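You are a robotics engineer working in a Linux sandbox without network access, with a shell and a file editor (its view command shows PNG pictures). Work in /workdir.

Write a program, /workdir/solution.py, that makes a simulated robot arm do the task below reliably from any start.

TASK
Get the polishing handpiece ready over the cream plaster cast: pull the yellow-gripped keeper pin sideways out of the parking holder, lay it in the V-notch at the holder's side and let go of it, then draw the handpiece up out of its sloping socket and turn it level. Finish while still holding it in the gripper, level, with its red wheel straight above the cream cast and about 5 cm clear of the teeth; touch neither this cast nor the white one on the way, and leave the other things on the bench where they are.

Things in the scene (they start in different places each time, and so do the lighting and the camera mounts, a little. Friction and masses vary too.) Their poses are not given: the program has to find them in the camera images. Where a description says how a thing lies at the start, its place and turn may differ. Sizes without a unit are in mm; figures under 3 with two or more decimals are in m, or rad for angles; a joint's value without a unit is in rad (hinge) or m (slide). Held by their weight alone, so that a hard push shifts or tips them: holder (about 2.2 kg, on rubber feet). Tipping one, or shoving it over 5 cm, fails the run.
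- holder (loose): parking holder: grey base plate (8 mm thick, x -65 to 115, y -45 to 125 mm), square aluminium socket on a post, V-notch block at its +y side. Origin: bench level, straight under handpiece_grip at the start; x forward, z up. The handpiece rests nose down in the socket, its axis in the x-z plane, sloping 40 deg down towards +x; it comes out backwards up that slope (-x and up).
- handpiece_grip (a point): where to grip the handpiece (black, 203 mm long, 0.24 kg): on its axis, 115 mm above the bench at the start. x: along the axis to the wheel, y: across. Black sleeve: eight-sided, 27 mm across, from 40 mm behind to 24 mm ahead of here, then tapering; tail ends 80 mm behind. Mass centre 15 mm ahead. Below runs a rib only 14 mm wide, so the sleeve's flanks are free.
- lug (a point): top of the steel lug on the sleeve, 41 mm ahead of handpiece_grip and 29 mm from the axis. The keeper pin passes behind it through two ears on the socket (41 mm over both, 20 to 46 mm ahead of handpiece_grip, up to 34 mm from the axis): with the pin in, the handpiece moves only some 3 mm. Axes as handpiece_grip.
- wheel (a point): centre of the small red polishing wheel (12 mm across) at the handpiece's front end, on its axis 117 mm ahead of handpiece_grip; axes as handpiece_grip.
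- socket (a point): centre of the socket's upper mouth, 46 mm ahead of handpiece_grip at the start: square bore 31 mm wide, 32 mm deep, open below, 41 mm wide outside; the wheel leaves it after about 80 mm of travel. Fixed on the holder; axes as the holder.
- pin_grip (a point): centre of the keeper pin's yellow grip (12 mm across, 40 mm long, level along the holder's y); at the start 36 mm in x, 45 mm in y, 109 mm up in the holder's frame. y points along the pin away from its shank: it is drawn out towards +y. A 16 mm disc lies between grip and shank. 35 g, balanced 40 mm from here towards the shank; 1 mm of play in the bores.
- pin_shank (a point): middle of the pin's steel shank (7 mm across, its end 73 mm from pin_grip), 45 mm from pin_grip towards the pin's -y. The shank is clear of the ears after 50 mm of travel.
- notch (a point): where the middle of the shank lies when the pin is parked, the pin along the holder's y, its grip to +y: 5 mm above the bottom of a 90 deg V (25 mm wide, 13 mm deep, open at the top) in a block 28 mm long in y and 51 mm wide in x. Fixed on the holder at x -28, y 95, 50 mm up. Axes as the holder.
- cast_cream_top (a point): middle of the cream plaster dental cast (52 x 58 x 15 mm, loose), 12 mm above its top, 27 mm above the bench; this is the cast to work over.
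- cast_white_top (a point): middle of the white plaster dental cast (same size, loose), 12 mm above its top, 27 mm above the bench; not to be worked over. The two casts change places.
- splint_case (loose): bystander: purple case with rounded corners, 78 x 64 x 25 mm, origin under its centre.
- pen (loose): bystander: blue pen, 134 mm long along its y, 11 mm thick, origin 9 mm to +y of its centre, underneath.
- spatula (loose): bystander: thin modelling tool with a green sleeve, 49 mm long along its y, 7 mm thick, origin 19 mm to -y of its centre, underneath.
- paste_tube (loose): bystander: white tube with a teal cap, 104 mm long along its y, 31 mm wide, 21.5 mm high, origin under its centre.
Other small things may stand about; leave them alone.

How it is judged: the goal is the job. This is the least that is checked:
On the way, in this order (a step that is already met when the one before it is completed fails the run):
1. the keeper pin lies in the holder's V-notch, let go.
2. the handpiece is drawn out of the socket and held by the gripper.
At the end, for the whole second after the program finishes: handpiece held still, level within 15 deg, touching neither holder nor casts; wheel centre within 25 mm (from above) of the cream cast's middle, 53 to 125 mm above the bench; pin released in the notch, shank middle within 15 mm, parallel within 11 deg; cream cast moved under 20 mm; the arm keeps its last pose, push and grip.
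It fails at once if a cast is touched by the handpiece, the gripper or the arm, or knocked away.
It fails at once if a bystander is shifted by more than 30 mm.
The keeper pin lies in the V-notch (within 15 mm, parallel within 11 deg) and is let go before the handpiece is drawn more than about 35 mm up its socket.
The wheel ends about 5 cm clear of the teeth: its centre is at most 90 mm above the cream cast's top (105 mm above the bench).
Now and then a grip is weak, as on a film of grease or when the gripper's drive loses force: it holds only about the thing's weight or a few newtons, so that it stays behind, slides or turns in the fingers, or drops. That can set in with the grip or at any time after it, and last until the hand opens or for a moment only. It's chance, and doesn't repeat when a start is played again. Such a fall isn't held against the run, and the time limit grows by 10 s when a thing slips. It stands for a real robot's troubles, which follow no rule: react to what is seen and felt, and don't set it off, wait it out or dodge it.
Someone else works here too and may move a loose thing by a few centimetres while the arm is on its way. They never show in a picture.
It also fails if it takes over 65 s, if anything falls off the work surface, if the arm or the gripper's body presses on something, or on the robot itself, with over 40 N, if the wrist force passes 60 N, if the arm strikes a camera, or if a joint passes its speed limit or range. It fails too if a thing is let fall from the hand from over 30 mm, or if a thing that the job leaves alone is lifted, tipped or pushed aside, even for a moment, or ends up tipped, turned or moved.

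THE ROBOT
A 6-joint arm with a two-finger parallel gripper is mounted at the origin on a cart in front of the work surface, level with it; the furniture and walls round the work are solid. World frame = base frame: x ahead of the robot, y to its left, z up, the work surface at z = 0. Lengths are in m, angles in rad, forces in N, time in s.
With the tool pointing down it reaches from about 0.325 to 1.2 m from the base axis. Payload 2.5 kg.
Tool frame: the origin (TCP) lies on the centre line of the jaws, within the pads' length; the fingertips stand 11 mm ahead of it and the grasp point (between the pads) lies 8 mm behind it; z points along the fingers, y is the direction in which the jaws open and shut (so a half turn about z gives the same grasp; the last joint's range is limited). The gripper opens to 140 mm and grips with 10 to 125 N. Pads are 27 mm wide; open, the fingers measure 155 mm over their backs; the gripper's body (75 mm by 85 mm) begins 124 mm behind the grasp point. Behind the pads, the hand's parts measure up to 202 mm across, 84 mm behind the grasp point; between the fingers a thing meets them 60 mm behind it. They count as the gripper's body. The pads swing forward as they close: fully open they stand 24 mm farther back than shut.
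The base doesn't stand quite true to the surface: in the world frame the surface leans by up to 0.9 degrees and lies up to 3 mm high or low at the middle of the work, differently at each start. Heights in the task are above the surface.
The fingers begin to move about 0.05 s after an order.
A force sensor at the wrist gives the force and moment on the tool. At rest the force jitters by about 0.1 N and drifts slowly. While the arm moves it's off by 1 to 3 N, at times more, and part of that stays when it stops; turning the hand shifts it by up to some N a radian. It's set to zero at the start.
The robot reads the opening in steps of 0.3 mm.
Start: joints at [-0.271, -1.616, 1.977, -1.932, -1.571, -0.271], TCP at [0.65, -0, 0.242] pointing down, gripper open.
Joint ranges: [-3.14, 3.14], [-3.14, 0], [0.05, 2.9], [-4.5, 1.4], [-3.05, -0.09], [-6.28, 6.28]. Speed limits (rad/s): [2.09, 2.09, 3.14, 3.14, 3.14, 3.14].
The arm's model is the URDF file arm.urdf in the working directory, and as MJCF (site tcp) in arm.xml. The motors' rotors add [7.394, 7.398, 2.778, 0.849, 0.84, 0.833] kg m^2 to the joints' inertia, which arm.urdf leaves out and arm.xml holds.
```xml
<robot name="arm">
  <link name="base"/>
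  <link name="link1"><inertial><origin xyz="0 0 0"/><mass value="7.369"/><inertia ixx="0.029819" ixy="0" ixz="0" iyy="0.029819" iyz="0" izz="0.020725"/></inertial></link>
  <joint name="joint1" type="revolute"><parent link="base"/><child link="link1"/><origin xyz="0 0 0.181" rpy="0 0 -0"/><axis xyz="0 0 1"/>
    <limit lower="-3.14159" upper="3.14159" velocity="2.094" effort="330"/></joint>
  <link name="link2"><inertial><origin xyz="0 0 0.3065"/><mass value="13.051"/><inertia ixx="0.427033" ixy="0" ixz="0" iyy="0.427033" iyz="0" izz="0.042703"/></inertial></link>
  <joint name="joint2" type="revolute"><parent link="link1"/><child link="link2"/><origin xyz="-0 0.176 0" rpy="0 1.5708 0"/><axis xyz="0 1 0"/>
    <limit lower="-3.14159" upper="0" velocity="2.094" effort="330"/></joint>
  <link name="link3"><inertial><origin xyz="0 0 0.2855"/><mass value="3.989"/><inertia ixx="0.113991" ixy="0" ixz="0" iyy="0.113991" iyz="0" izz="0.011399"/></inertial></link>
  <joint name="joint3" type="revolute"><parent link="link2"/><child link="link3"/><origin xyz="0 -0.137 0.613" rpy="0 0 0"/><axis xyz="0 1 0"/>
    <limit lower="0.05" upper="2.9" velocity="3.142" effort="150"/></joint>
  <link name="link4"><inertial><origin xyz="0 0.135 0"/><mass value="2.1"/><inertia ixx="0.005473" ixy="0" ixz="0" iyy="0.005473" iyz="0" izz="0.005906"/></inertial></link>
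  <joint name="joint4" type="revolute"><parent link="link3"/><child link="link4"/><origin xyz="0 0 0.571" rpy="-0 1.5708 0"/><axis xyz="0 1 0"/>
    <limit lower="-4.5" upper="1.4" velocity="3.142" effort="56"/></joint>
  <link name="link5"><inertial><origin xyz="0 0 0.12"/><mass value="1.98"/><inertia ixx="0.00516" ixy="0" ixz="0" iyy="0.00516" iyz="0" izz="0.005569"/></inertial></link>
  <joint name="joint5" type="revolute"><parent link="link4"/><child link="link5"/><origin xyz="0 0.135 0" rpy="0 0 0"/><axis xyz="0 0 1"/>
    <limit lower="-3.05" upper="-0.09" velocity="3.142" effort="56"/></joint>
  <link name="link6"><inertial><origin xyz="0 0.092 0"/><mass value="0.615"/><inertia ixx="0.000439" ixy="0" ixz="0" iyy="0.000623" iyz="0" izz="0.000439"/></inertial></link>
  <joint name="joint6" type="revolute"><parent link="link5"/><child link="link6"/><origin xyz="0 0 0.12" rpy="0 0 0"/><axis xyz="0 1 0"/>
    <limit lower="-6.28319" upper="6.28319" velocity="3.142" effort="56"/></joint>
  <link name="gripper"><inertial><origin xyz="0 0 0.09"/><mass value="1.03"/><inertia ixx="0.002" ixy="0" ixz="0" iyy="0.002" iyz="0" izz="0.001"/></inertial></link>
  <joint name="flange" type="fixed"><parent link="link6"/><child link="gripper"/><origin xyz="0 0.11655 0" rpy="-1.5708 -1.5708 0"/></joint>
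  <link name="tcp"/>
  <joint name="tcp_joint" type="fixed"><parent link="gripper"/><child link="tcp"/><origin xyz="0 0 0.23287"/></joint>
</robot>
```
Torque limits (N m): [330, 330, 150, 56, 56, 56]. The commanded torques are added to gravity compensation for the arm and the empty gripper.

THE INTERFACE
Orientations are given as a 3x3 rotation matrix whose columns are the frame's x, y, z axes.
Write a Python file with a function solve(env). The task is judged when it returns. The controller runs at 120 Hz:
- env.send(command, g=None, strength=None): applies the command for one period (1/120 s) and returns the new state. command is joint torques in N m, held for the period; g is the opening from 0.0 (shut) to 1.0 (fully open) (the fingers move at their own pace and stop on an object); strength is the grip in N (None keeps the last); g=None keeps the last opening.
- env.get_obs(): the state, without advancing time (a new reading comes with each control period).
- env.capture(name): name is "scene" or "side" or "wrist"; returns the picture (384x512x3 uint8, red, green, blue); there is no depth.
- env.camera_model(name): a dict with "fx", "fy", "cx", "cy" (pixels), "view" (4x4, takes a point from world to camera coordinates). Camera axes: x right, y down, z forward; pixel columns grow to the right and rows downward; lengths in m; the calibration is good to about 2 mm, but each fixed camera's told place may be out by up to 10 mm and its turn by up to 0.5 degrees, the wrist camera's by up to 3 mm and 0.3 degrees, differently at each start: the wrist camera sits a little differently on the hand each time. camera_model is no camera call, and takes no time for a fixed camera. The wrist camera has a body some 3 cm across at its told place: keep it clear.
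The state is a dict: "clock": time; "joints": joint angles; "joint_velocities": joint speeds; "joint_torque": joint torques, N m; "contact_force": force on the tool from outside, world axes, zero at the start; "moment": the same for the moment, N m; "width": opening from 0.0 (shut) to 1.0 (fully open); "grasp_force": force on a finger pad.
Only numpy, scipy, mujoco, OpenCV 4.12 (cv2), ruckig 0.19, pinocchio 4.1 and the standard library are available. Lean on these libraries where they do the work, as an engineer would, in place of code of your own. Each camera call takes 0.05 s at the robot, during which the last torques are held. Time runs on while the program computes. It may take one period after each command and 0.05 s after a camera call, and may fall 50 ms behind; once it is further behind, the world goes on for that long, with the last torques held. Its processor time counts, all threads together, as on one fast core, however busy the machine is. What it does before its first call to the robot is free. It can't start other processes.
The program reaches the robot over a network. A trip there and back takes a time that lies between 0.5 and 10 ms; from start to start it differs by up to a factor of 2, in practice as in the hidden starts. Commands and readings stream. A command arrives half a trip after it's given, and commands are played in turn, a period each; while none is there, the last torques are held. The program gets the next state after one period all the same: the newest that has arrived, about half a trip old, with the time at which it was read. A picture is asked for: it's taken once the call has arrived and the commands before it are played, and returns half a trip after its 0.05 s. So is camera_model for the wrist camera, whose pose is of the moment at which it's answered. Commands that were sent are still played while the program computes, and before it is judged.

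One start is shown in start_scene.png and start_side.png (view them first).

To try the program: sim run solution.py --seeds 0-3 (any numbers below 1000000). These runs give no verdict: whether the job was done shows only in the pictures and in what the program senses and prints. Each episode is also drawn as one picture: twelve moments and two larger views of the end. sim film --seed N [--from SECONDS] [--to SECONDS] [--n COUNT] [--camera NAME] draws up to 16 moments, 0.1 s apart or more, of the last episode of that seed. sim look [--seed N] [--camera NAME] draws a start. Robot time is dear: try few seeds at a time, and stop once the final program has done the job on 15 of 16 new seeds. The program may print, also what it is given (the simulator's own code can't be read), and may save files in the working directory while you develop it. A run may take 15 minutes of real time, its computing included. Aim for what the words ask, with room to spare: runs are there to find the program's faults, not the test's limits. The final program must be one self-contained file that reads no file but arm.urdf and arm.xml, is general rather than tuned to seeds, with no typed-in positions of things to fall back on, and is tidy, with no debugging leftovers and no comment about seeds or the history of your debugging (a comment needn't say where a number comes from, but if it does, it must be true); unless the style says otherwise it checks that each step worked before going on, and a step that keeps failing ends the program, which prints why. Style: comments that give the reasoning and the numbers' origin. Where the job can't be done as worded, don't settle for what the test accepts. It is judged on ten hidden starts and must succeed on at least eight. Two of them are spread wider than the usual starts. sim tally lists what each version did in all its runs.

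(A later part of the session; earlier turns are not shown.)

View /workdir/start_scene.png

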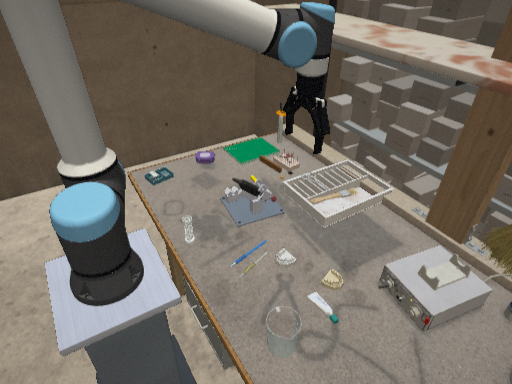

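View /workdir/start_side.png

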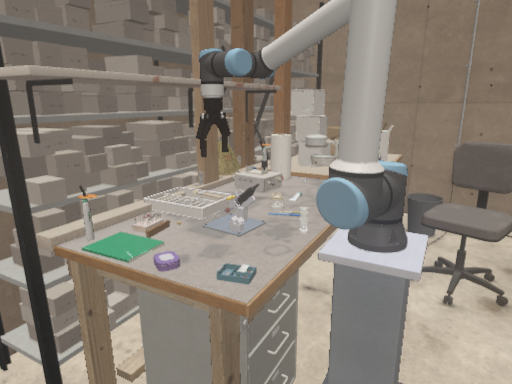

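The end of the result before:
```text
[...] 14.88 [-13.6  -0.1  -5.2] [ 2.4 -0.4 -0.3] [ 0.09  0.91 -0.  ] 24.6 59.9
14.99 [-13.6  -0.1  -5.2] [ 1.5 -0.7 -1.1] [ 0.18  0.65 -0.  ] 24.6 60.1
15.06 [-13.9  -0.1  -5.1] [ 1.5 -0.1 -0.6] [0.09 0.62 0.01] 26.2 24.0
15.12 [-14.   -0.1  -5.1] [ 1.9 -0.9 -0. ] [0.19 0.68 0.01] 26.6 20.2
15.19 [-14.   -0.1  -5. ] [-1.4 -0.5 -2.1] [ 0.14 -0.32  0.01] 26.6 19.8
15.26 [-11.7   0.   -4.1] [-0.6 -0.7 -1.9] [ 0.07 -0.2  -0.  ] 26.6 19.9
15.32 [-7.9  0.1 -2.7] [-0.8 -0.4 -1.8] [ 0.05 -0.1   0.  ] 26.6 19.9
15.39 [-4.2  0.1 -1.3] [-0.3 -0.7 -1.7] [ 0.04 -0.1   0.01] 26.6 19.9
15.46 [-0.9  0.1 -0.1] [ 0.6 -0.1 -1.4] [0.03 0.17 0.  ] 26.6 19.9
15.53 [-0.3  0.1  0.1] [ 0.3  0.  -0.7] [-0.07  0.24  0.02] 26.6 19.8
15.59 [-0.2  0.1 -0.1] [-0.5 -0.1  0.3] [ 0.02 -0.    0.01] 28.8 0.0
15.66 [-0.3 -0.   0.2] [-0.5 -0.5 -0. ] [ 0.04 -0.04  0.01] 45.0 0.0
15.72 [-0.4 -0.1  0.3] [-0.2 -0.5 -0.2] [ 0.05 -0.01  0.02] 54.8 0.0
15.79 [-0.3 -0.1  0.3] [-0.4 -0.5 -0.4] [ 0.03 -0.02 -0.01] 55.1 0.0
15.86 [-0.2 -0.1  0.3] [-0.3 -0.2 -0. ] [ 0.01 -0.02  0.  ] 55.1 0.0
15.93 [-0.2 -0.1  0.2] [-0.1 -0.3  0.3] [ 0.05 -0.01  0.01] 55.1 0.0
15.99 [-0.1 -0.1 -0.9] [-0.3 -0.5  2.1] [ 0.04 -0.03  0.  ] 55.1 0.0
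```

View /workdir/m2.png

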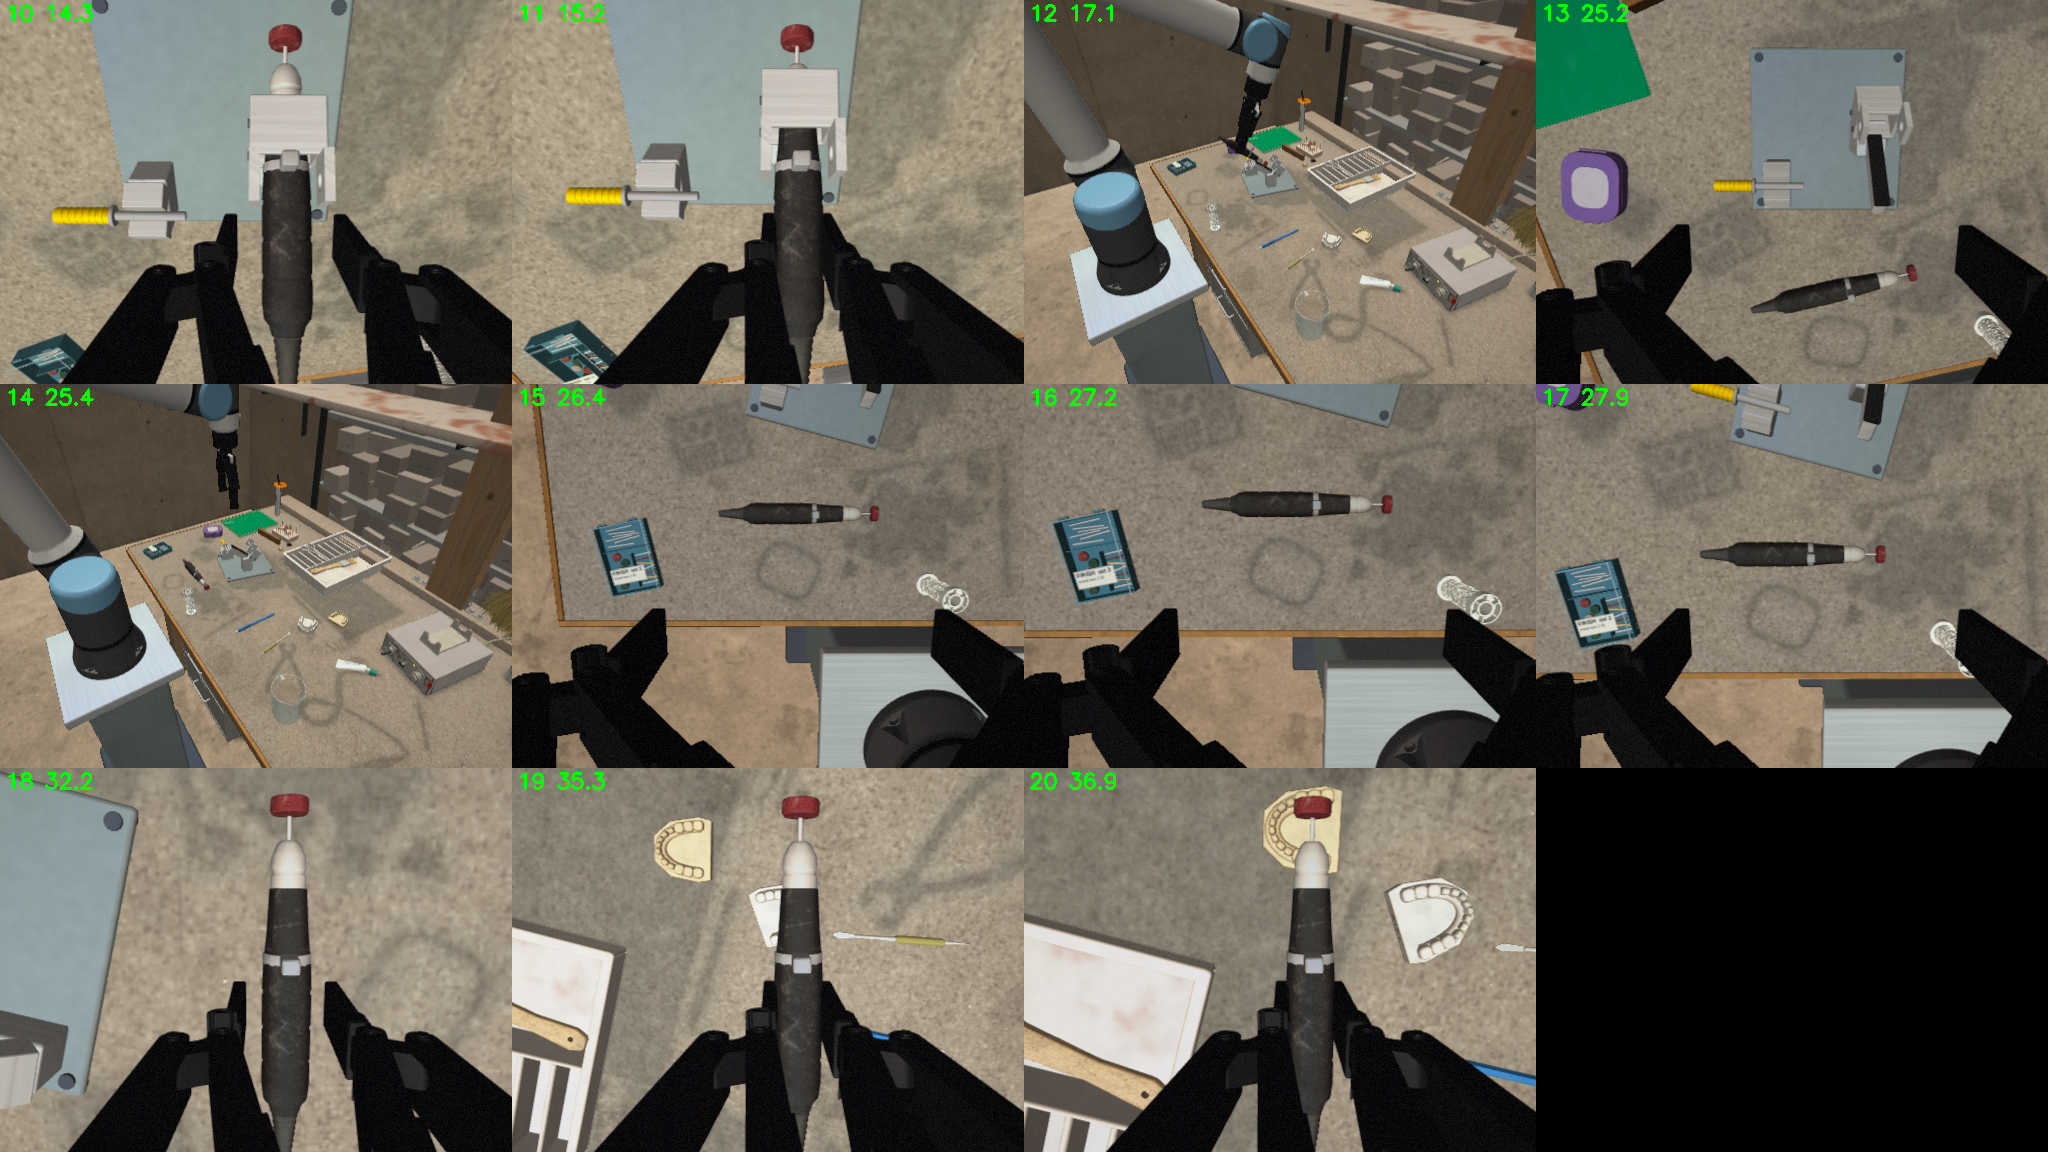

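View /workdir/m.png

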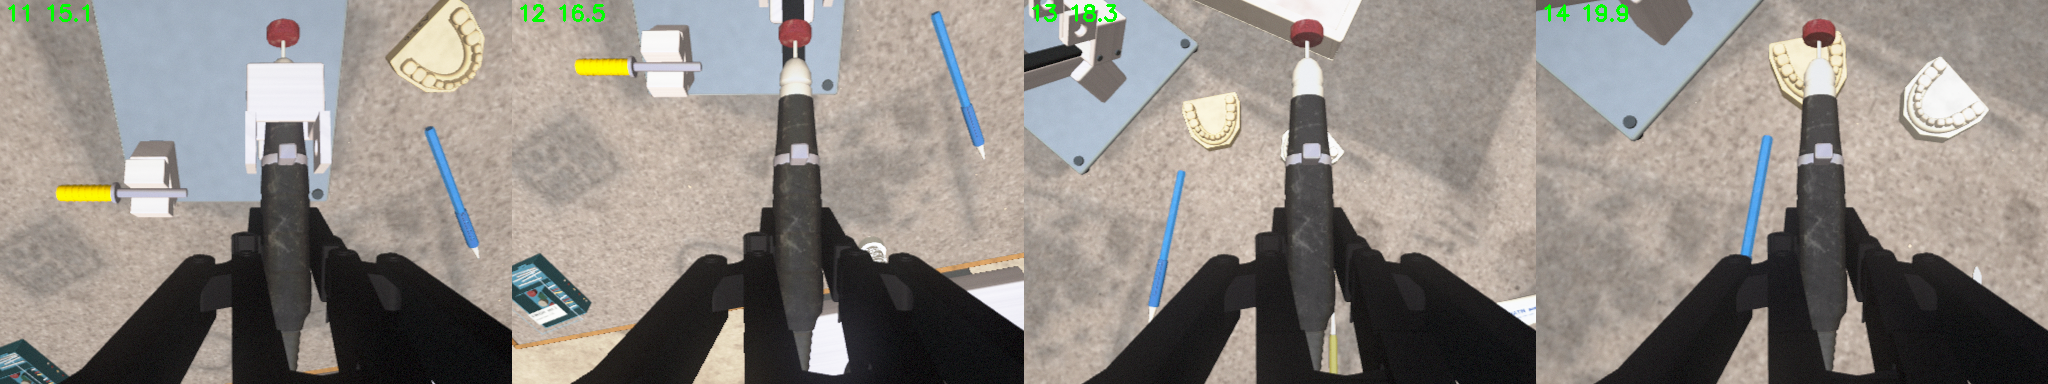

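```bash
cd /workdir; python - <<'E'
from dev.off import *
rows=[]
for f in sorted(glob.glob('dev/data/r*'))[2:]:
    e,arm,sv=load(f); n=len(e.pics); r=[]
    vb,vf,vs=view(e,arm,sv,n-2),view(e,arm,sv,n-1),view(e,arm,sv,0)
    c0=S.cream_cast(vs,np.array([.5,-.1,0]),.55); c=S.cream_cast(vb,c0,.2); h=S.half_hidden_cast(vf,c); print(c0,c,(h-c)*1e3)
    for v,reach in ((vs,.55),(vb,.2),(vf,.15)):
        col,pl=v.top_down(c,reach); k=len(col)//2; col=col[k-70:k+70,k-70:k+70]
        y=np.log(col[...,1]/col[...,2]); 
        r+= [np.clip(col[...,::-1]*150,0,255), np.dstack([np.clip(y*1000+60,0,255)]*2+[np.where(S.cream_mask(col),255,np.clip(y*1000+60,0,255))])]
    rows.append(np.hstack(r))
cv2.imwrite('m.png',cv2.resize(np.vstack(rows).astype('u1'),None,fx=1.7,fy=1.7))
E
```

View /workdir/m.png

```text
[ 0.661 -0.217  0.012] [ 0.657 -0.212  0.012] [ 2.185 -2.782  0.   ]
[ 0.589 -0.289  0.012] [ 0.592 -0.29   0.012] [1.314 1.709 0.   ]
[ 0.545 -0.059  0.012] [ 0.543 -0.067  0.012] [6.384 6.13  0.   ]
[ 0.504 -0.098  0.012] [ 0.512 -0.1    0.012] [-0.577  0.922  0.   ]
[ 0.615 -0.247  0.012] [ 0.623 -0.254  0.012] [ 2.03  -1.403  0.   ]
[ 0.496 -0.164  0.012] [ 0.497 -0.163  0.012] [ 0.429 -0.867  0.   ]
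[ 0.52  -0.204  0.012] [ 0.51  -0.218  0.012] [ 2.303 -0.351  0.   ]
```

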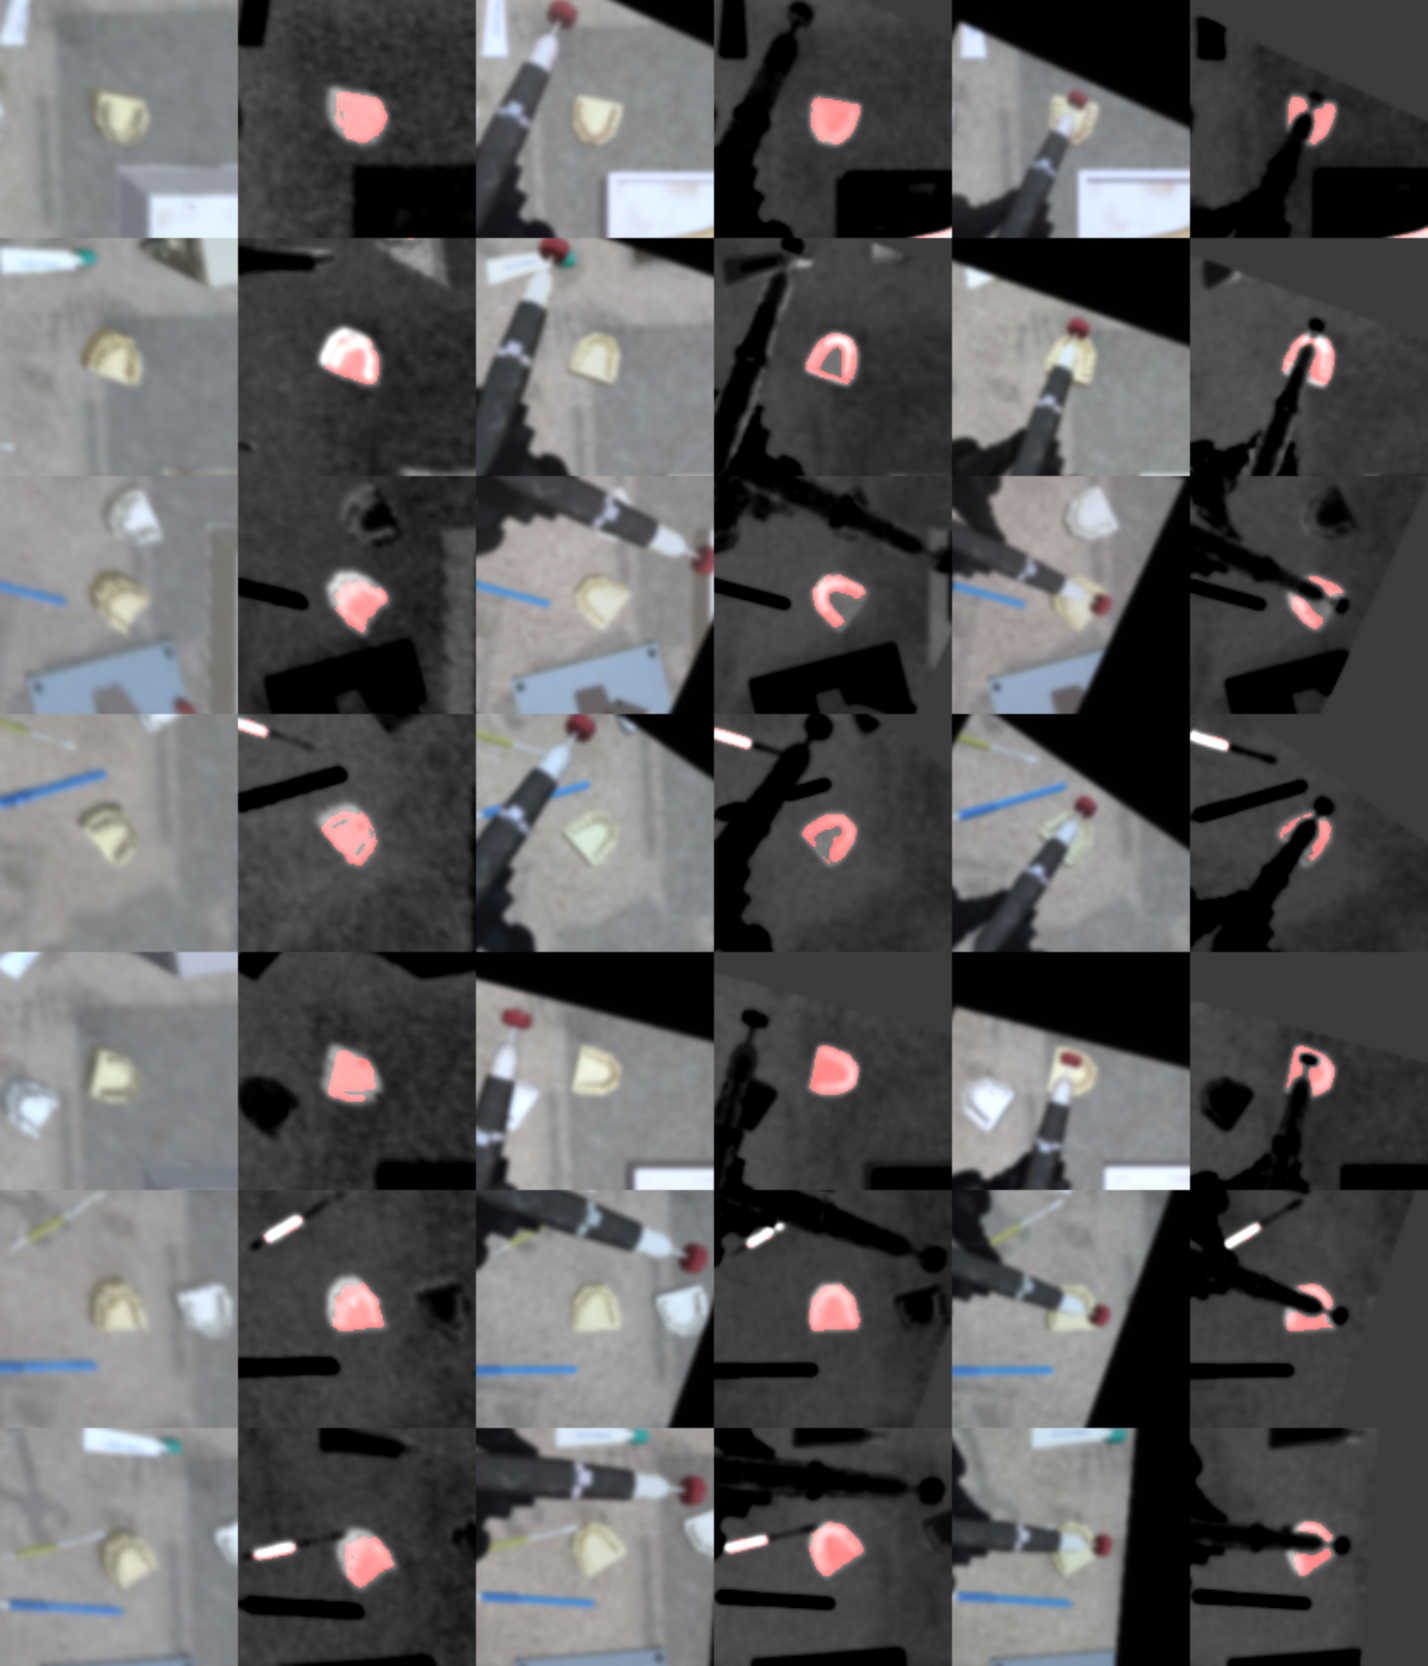

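```bash
cd /workdir; cat > dev/ed.py <<'E'
def edit(pairs):
    s=open('/workdir/solution.py').read()
    for p in pairs:
        if len(p)==2:
            assert s.count(p[0])==1,(s.count(p[0]),p[0]); s=s.replace(*p)
        else:
            a=s.index(p[0]); b=s.index(p[1],a); s=s[:a]+p[2]+s[b:]
    open('/workdir/solution.py','w').write(s)
E
python - <<'E'
from dev.ed import edit
edit([
('def cream_mask','def free_strip','''def cream_mask(colours, yellowness=1.04, brightness=0.8):
    """Cream plaster's green to blue is 1.05 to 1.2 times the bench's, which is even to 2 %
    (measured). White plaster is bluer than the bench; the pin and the spatula are yellower."""
    _, g, b = cv2.split(colours)
    return (g > brightness) & (g > yellowness * b) & (g < 1.35 * b)


def outline(cells):
    """The filled convex outline of some cells: glare bleaches the cast's middle, not its rim."""
    corner = cells.min(0)
    hull = cv2.convexHull((cells - corner).astype(np.int32))
    canvas = cv2.fillConvexPoly(np.zeros(hull.max(0)[0, ::-1] + 1, np.uint8), hull, 1)
    return Blob(np.argwhere(canvas)[:, ::-1] + corner)


def cast_sized(patch):
    """The cast is 52 x 58 mm (task), with one end rounded."""
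    return 0.0014 < patch.area * CELL ** 2 < 0.0045 and patch.length < 1.5 * patch.width


def cream_cast(view, near, reach):
    """The middle of the cast-sized cream patch, brighter than the bench, nearest to `near`; or None."""
    colours, places = view.top_down(flat(near) + 0.8 * CAST_TOP * Z, reach)
    for thresholds in ((1.04, 0.8), (1.07, 1.0), (1.025, 1.0)):  # then stricter, then for strong glare
        found = []
        for patch in blobs(morph(cream_mask(colours, *thresholds), cv2.MORPH_OPEN, 3), 150, 1200):
            whole = outline(patch.pixels)
            columns, rows = whole.pixels.astype(int).T
            if cast_sized(whole) and np.percentile(colours[rows, columns, 1], 75) > 1.03:
                found.append(places[0, 0] + CELL * np.r_[whole.centre, 0])
        if found:
            return min(found, key=lambda place: np.linalg.norm(place - near))
    return None


def half_hidden_cast(view, near):
    """The cast's middle from what shows of it on both sides of the handpiece, or None."""
    colours, places = view.top_down(near, 0.15)
    parts = [part.pixels for part in blobs(morph(cream_mask(colours), cv2.MORPH_OPEN, 3), 30, 1200)
             if np.linalg.norm(part.centre * CELL - 0.15) < 0.035]
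    whole = outline(np.vstack(parts)) if parts else None
    return places[0, 0] + CELL * np.r_[whole.centre, 0] if parts and cast_sized(whole) else None


'''),
('''PIN_FORCE, HANDPIECE_FORCE = 25.0, 60.0
PIVOT_FORCE = 10.0  # the lightest grip (task): a held thing can turn in it when it touches down
''','''# Many times what the weights need, yet under 10 N at a thing's front end still turns it in the
# pads, so one that has drooped is levelled again by setting it down.
PIN_FORCE, HANDPIECE_FORCE = 18.0, 60.0
'''),
('''a weak one under a third of it (measured)."""
        return self.lost() or self.state["grasp_force"] < 0.6''','''a weak one a third of it or less (measured)."""
        return self.lost() or self.state["grasp_force"] < 0.7'''),
('''        arm.strength = PIVOT_FORCE
''',''),
('''speed=0.1, limit=15)
        self.last_held = arm.p
''','''speed=0.1, limit=15)
        if arm.p[2] > floor + 0.01:  # the swing was checked: do not let go from up there
            arm.move(flat(arm.p) + floor * Z, speed=0.04, limit=12)
        self.last_held = arm.p
'''),
('''            arm.strength = PIVOT_FORCE  # the V then levels a pin that droops a little
            if arm.move(over_notch(0.01)[0], speed=0.08, limit=8):
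''','''            if arm.move(over_notch(0.008)[0], speed=0.08, limit=10):  # the V levels a small droop
'''),
("< 0.008:\n                self.last_held","< 0.01:\n                self.last_held"),
("contrast > 8:","contrast > 15:"),
("        # A pin that droops by over 35 degrees no longer shows its shank's end where it should be.\n",
 "        # A level pin shows its shank's end with a contrast of 50 or more (measured); once it\n        # droops by over 35 degrees, only the plain plate is seen there.\n"),
('        # 15 N is less than it takes','    def place_pin','''
        def slips_in_ears():  # over the last 20 mm it is too late to turn back
            return arm.slipping() and (arm.p - start) @ out < distance - 0.02

        # 15 N is less than the holder's weight, 22 N (task), so its rubber feet hold.
        if arm.move(start + distance * out, speed=0.08, limit=15, soft=soft, until=slips_in_ears):
            now = self.pin_front(survey.look(), held[2])
            slide = 0 if now is None else now - front
            if slide < 0.02 and not arm.lost():  # the pads still have 10 mm of the grip
                if slide > 0.003:
                    arm.move(arm.p + slide * out, speed=0.08, limit=15, soft=soft)
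                return
        if not arm.lost():
            arm.move(start, speed=0.05, limit=5, soft=soft)
        arm.let_go(0.04)
        raise Retry("it did not come out with the hand")

'''),
('        home = survey.world(WHEEL)\n','        else:\n            (wheel, body)','''        wheels = [wheel.centre for wheel in red_blobs(view)]

        def miss(back):
            place = survey.world(WHEEL - back * AXIS)
            return min((np.linalg.norm(u - view.project(place)) / view.scale(place) for u in wheels), default=1)

        back = min(np.arange(0, 0.03, 0.001), key=miss)  # after a slip it may not sit right home
        if miss(back) < 0.004:
            back = back if back > 0.005 else 0
            # The axis goes 5 mm behind the TCP, well onto the pads.
            sleeve, fingers = SLEEVE - back * AXIS, hand_frame(AXIS, LEAN)[:, 2]
            view = self.approach(sleeve + 0.005 * fingers, AXIS, LEAN, gap)
            self.learn_wheel(view, survey.world(sleeve + WHEEL_AHEAD * AXIS), survey.world(sleeve), gap)
            self.grip(HANDPIECE_FORCE, 0.027, gap)
            self.draw_handpiece(gap)
'''),
('''speed=0.08, until=arm.slipping):
                arm.move(pivot, speed=0.03, limit=4)''','''speed=0.08, limit=12, until=arm.slipping):
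                arm.move(pivot, speed=0.03, limit=4)'''),
('"the grip is weak"','"it did not lift"'),
('''        arm.move(start, speed=0.06, limit=7, soft=soft)
''','''        # A grip that firms up again jolts the wrist like a knock, so one stop is not believed.
        if not arm.move(start, speed=0.06, limit=7, soft=soft):
            arm.move(arm.p + 0.004 * out, speed=0.06, soft=soft)
            arm.move(start, speed=0.05, limit=7, soft=soft)
'''),
("arm.move(start + 0.14 * out, speed=0.1, limit=15)","arm.move(start + 0.14 * out, speed=0.1, soft=soft)"),
("arm.move(point - 0.17 * R[:, 2], R)","arm.move(point - 0.19 * R[:, 2], R)"),
('        """The job leaves the heading free.','        survey = self.survey\n','''        """The job leaves the heading free. The bench is rimmed with tall things, so keep the hand
        in its middle: towards the holder, yet 55 mm from its tall parts and the parked pin, and
        with the tail no more than 0.52 from the base, about as far as the holder stands."""
'''),
('''            body = survey.local(self.cast - np.linspace(0.09, 0.21, 5)[:, None] * heading)[:, :2]
''','''            body = self.cast - np.linspace(0.09, 0.21, 5)[:, None] * heading  # fingers to tail
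            beyond = max(0, np.linalg.norm(body[-1]) - 0.52)
            body = survey.local(body)[:, :2]
'''),
('''            beyond = max(0, 0.15 - heading @ unit(flat(self.cast)))  # the hand farther out than the cast
''',''),
("heading)) + 0.1 * beyond","heading)) + 0.2 * beyond"),
('    def present(self):','def solve','''    def measure_cast(self):
        """The handpiece hides what is right under it, so the cast is measured from beside."""
        for side in (1, -1, 2, -2):
            heading = self.choose_heading()
            beside = flat(self.cast) + side * 0.08 * np.cross(heading, Z) + CARRY_HEIGHT * Z
            p, R = self.wheel_pose(beside, heading)
            self.arm.move(p + crowding(p, R) * unit(flat(p)), R, until=self.arm.lost)
            cast = cream_cast(self.check_handpiece(), self.cast, 0.2)
            if cast is not None:
                self.cast = cast
                return
        raise Failure("the wrist camera does not see the cream cast")

    def in_place(self):
        """Whether a picture shows wheel and cast where they belong, well inside the task's limits."""
        arm, view = self.arm, self.survey.look()
        wheel, cast = self.wheel_in_hand(view), half_hidden_cast(view, self.cast)
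        arm.hold(0.05)  # for a fresh reading of the grip
        if wheel is None or cast is None or arm.slipping():
            return False
        place = arm.p + arm.R @ wheel
        off, height = np.linalg.norm(flat(place - cast)), place[2] - self.survey.x[2]
        slope = np.degrees(np.arcsin(unit(arm.R @ (wheel - self.pivot))[2]))
        self.say(f"wheel {off * 1000:.0f} mm from the cast's middle, {height * 1000:.0f} mm above the "
                 f"bench, handpiece {slope:+.0f} deg from level")
        return off < 0.012 and abs(height - WHEEL_HEIGHT) < 0.010 and abs(slope) < 6

    def present(self):
        """Bring the wheel over the cast, and straight down to its working height."""
        arm = self.arm
        for _ in range(ATTEMPTS):
            if arm.p[2] < CARRY_HEIGHT - 0.02:  # up at once, before the nose can sink onto the cast
                arm.move(flat(arm.p) + CARRY_HEIGHT * Z)
            self.measure_cast()
            heading = self.choose_heading()
            high = self.wheel_pose(flat(self.cast) + CARRY_HEIGHT * Z, heading)
            low = self.wheel_pose(flat(self.cast) + (self.survey.x[2] + WHEEL_HEIGHT) * Z, heading)
            if (arm.move(*high, until=arm.slipping)
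                    and arm.move(*low, speed=0.2, limit=10, until=arm.slipping) and self.in_place()):
                return
        raise Failure("the wheel could not be confirmed over the cast")


'''),
])
E
python - <<'E'
from dev.off import *
for f in sorted(glob.glob('dev/data/r*'))[2:]:
    e,arm,sv=load(f); n=len(e.pics); r=[]
    vb,vf,vs=view(e,arm,sv,n-2),view(e,arm,sv,n-1),view(e,arm,sv,0)
    t=time.time();c0=S.cream_cast(vs,np.array([.5,-.1,0]),.55);t=time.time()-t; c=S.cream_cast(vb,c0,.2); h=S.half_hidden_cast(vf,c); print(c0,c,(h-c)*1e3,t)
for i in range(2,15):
    vs.image=cv2.imread(f'pics/look_{i}.png')[...,::-1].copy(); print(i,[S.cream_cast(vs,np.array(p),.55) for p in ([.5,-.1,0],[.8,0,0],[.8,-.5,0])])
E
cat > dev/patch.py <<'E'
# fault injection: first placement is 14 mm too far in, so the pin tips off the block; the next is treated as drooped
_pp=Job.place_pin; _sc=shank_contrast; _n=[0]
def _place(self,held,front):
    global shank_contrast
    _n[0]+=1
    if _n[0]==1: held=held-0.014*X
    shank_contrast=(lambda *a:0) if _n[0]==2 else _sc
    try: _pp(self,held,front)
    finally: shank_contrast=_sc
Job.place_pin=_place
E
sim run dev/rec.py --seeds 8-9
```

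```text
[ 0.658 -0.217  0.012] [ 0.657 -0.212  0.012] [ 1.924 -2.157  0.   ] 0.1236732006072998
[ 0.585 -0.291  0.012] [ 0.592 -0.289  0.012] [0.467 1.941 0.   ] 0.09608125686645508
[ 0.542 -0.064  0.012] [ 0.548 -0.064  0.012] [1.528 1.994 0.   ] 0.06839704513549805
[ 0.504 -0.099  0.012] [ 0.508 -0.096  0.012] [-0.772 -0.295  0.   ] 0.0691232681274414
[ 0.616 -0.247  0.012] [ 0.622 -0.254  0.012] [ 0.931 -0.214  0.   ] 0.07403159141540527
[ 0.492 -0.167  0.012] [ 0.496 -0.164  0.012] [0.499 0.401 0.   ] 0.0710601806640625
[ 0.518 -0.205  0.012] [ 0.51  -0.218  0.012] [0.475 0.109 0.   ] 0.07223892211914062
2 [array([ 0.663, -0.196,  0.012]), array([ 0.661, -0.196,  0.012]), array([ 0.662, -0.196,  0.012])]
3 [array([ 0.651, -0.207,  0.012]), array([ 0.65 , -0.207,  0.012]), array([ 0.65 , -0.207,  0.012])]
4 [array([ 0.525, -0.085,  0.012]), array([ 0.523, -0.088,  0.012]), array([ 0.523, -0.088,  0.012])]
5 [array([ 0.568, -0.018,  0.012]), array([ 0.568, -0.018,  0.012]), array([ 0.568, -0.018,  0.012])]
6 [array([ 0.588, -0.285,  0.012]), array([ 0.588, -0.286,  0.012]), array([ 0.588, -0.285,  0.012])]
7 [array([ 0.517, -0.206,  0.012]), array([ 0.892, -0.035,  0.012]), array([ 0.517, -0.207,  0.012])]
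8 [array([ 0.499, -0.14 ,  0.012]), array([ 0.499, -0.14 ,  0.012]), array([ 0.499, -0.14 ,  0.012])]
9 [array([ 0.575, -0.124,  0.012]), array([ 0.573, -0.126,  0.012]), array([ 0.573, -0.126,  0.012])]
10 [array([ 0.508, -0.383,  0.012]), array([ 0.914, -0.024,  0.012]), array([ 0.506, -0.383,  0.012])]
11 [array([ 0.645, -0.2  ,  0.012]), array([ 0.645, -0.2  ,  0.012]), array([ 0.645, -0.2  ,  0.012])]
12 [array([ 0.517, -0.264,  0.012]), array([ 0.518, -0.264,  0.012]), array([ 0.517, -0.264,  0.012])]
13 [array([ 0.679, -0.233,  0.012]), array([ 0.924, -0.036,  0.012]), array([ 0.679, -0.233,  0.012])]
14 [array([ 0.563, -0.266,  0.012]), array([ 0.921, -0.018,  0.012]), array([ 0.563, -0.266,  0.012])]
seed 8: stopped at 42.63 s: the force at the wrist passed 60 N (42.63 s)
  peaks (forces smoothed over 0.04 s; joint_speed as a share of its limit): {'wrist_N': 60.47, 'joint_speed': 0.73}
  printed:
      1.4 s  holder at [0.483 0.209], turned 10 deg
      7.3 s  pin in hand: slid +1 mm, shank contrast 135
     14.2 s  pin lies loose at [0.441 0.29  0.075], shank towards [ 0.11 -0.49 -0.87]
     18.0 s  pin: something is in the fingers' way
     22.8 s  pin lies loose at [0.44  0.29  0.075], shank towards [ 0.1  -0.49 -0.86]
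     26.5 s  pin: something is in the fingers' way
     31.4 s  pin lies loose at [0.44  0.29  0.075], shank towards [ 0.11 -0.49 -0.87]
     35.1 s  pin: something is in the fingers' way
     40.0 s  pin lies loose at [0.44  0.29  0.075], shank towards [ 0.11 -0.49 -0.86]
    /workdir/dev/data/r217211043.pkl
seed 9: ran (42.85 s)
  peaks (forces smoothed over 0.04 s; joint_speed as a share of its limit): {'wrist_N': 38.75, 'joint_speed': 0.96}
  printed:
      1.4 s  holder at [0.443 0.129], turned 9 deg
      7.2 s  pin in hand: slid +0 mm, shank contrast 78
     14.3 s  pin lies loose at [0.404 0.19  0.047], shank towards [ 0.2  -0.85 -0.48]
     17.8 s  pin: something is in the fingers' way
     21.8 s  pin lies loose at [0.401 0.19  0.046], shank towards [ 0.19 -0.84 -0.51]
     25.3 s  pin: something is in the fingers' way
     29.4 s  pin lies loose at [0.396 0.19  0.047], shank towards [ 0.18 -0.86 -0.47]
     32.9 s  pin: something is in the fingers' way
     37.0 s  pin lies loose at [0.394 0.19  0.047], shank towards [ 0.18 -0.88 -0.44]
     40.5 s  pin: something is in the fingers' way
     41.4 s  stopped: the pin was not parked in 5 attempts
    /workdir/dev/data/r217193410.pkl
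seed 8 drawn, picture: /workdir/pics/film_13_8.png
seed 9 drawn, picture: /workdir/pics/film_13_9.png
2 run
```

```bash
cd /workdir; python dev/sheet.py dev/data/r217211043.pkl '[7,8,9,10]'; cp m.png m2.png; python dev/sheet.py dev/data/r217193410.pkl '[7,8,9,10]'; python -c "
import cv2,numpy as np; cv2.imwrite('m.png',np.vstack([cv2.imread('m2.png'),cv2.imread('m.png')]))"; sim film --seed 9 --from 15 --to 17.5 --n 8 --camera wrist;  sim film --seed 8 --from 40.5 --to 42.6 --n 8 --camera side
```

View /workdir/m.png

```text
picture: /workdir/pics/part_0_9.png
picture: /workdir/pics/part_1_8.png
```

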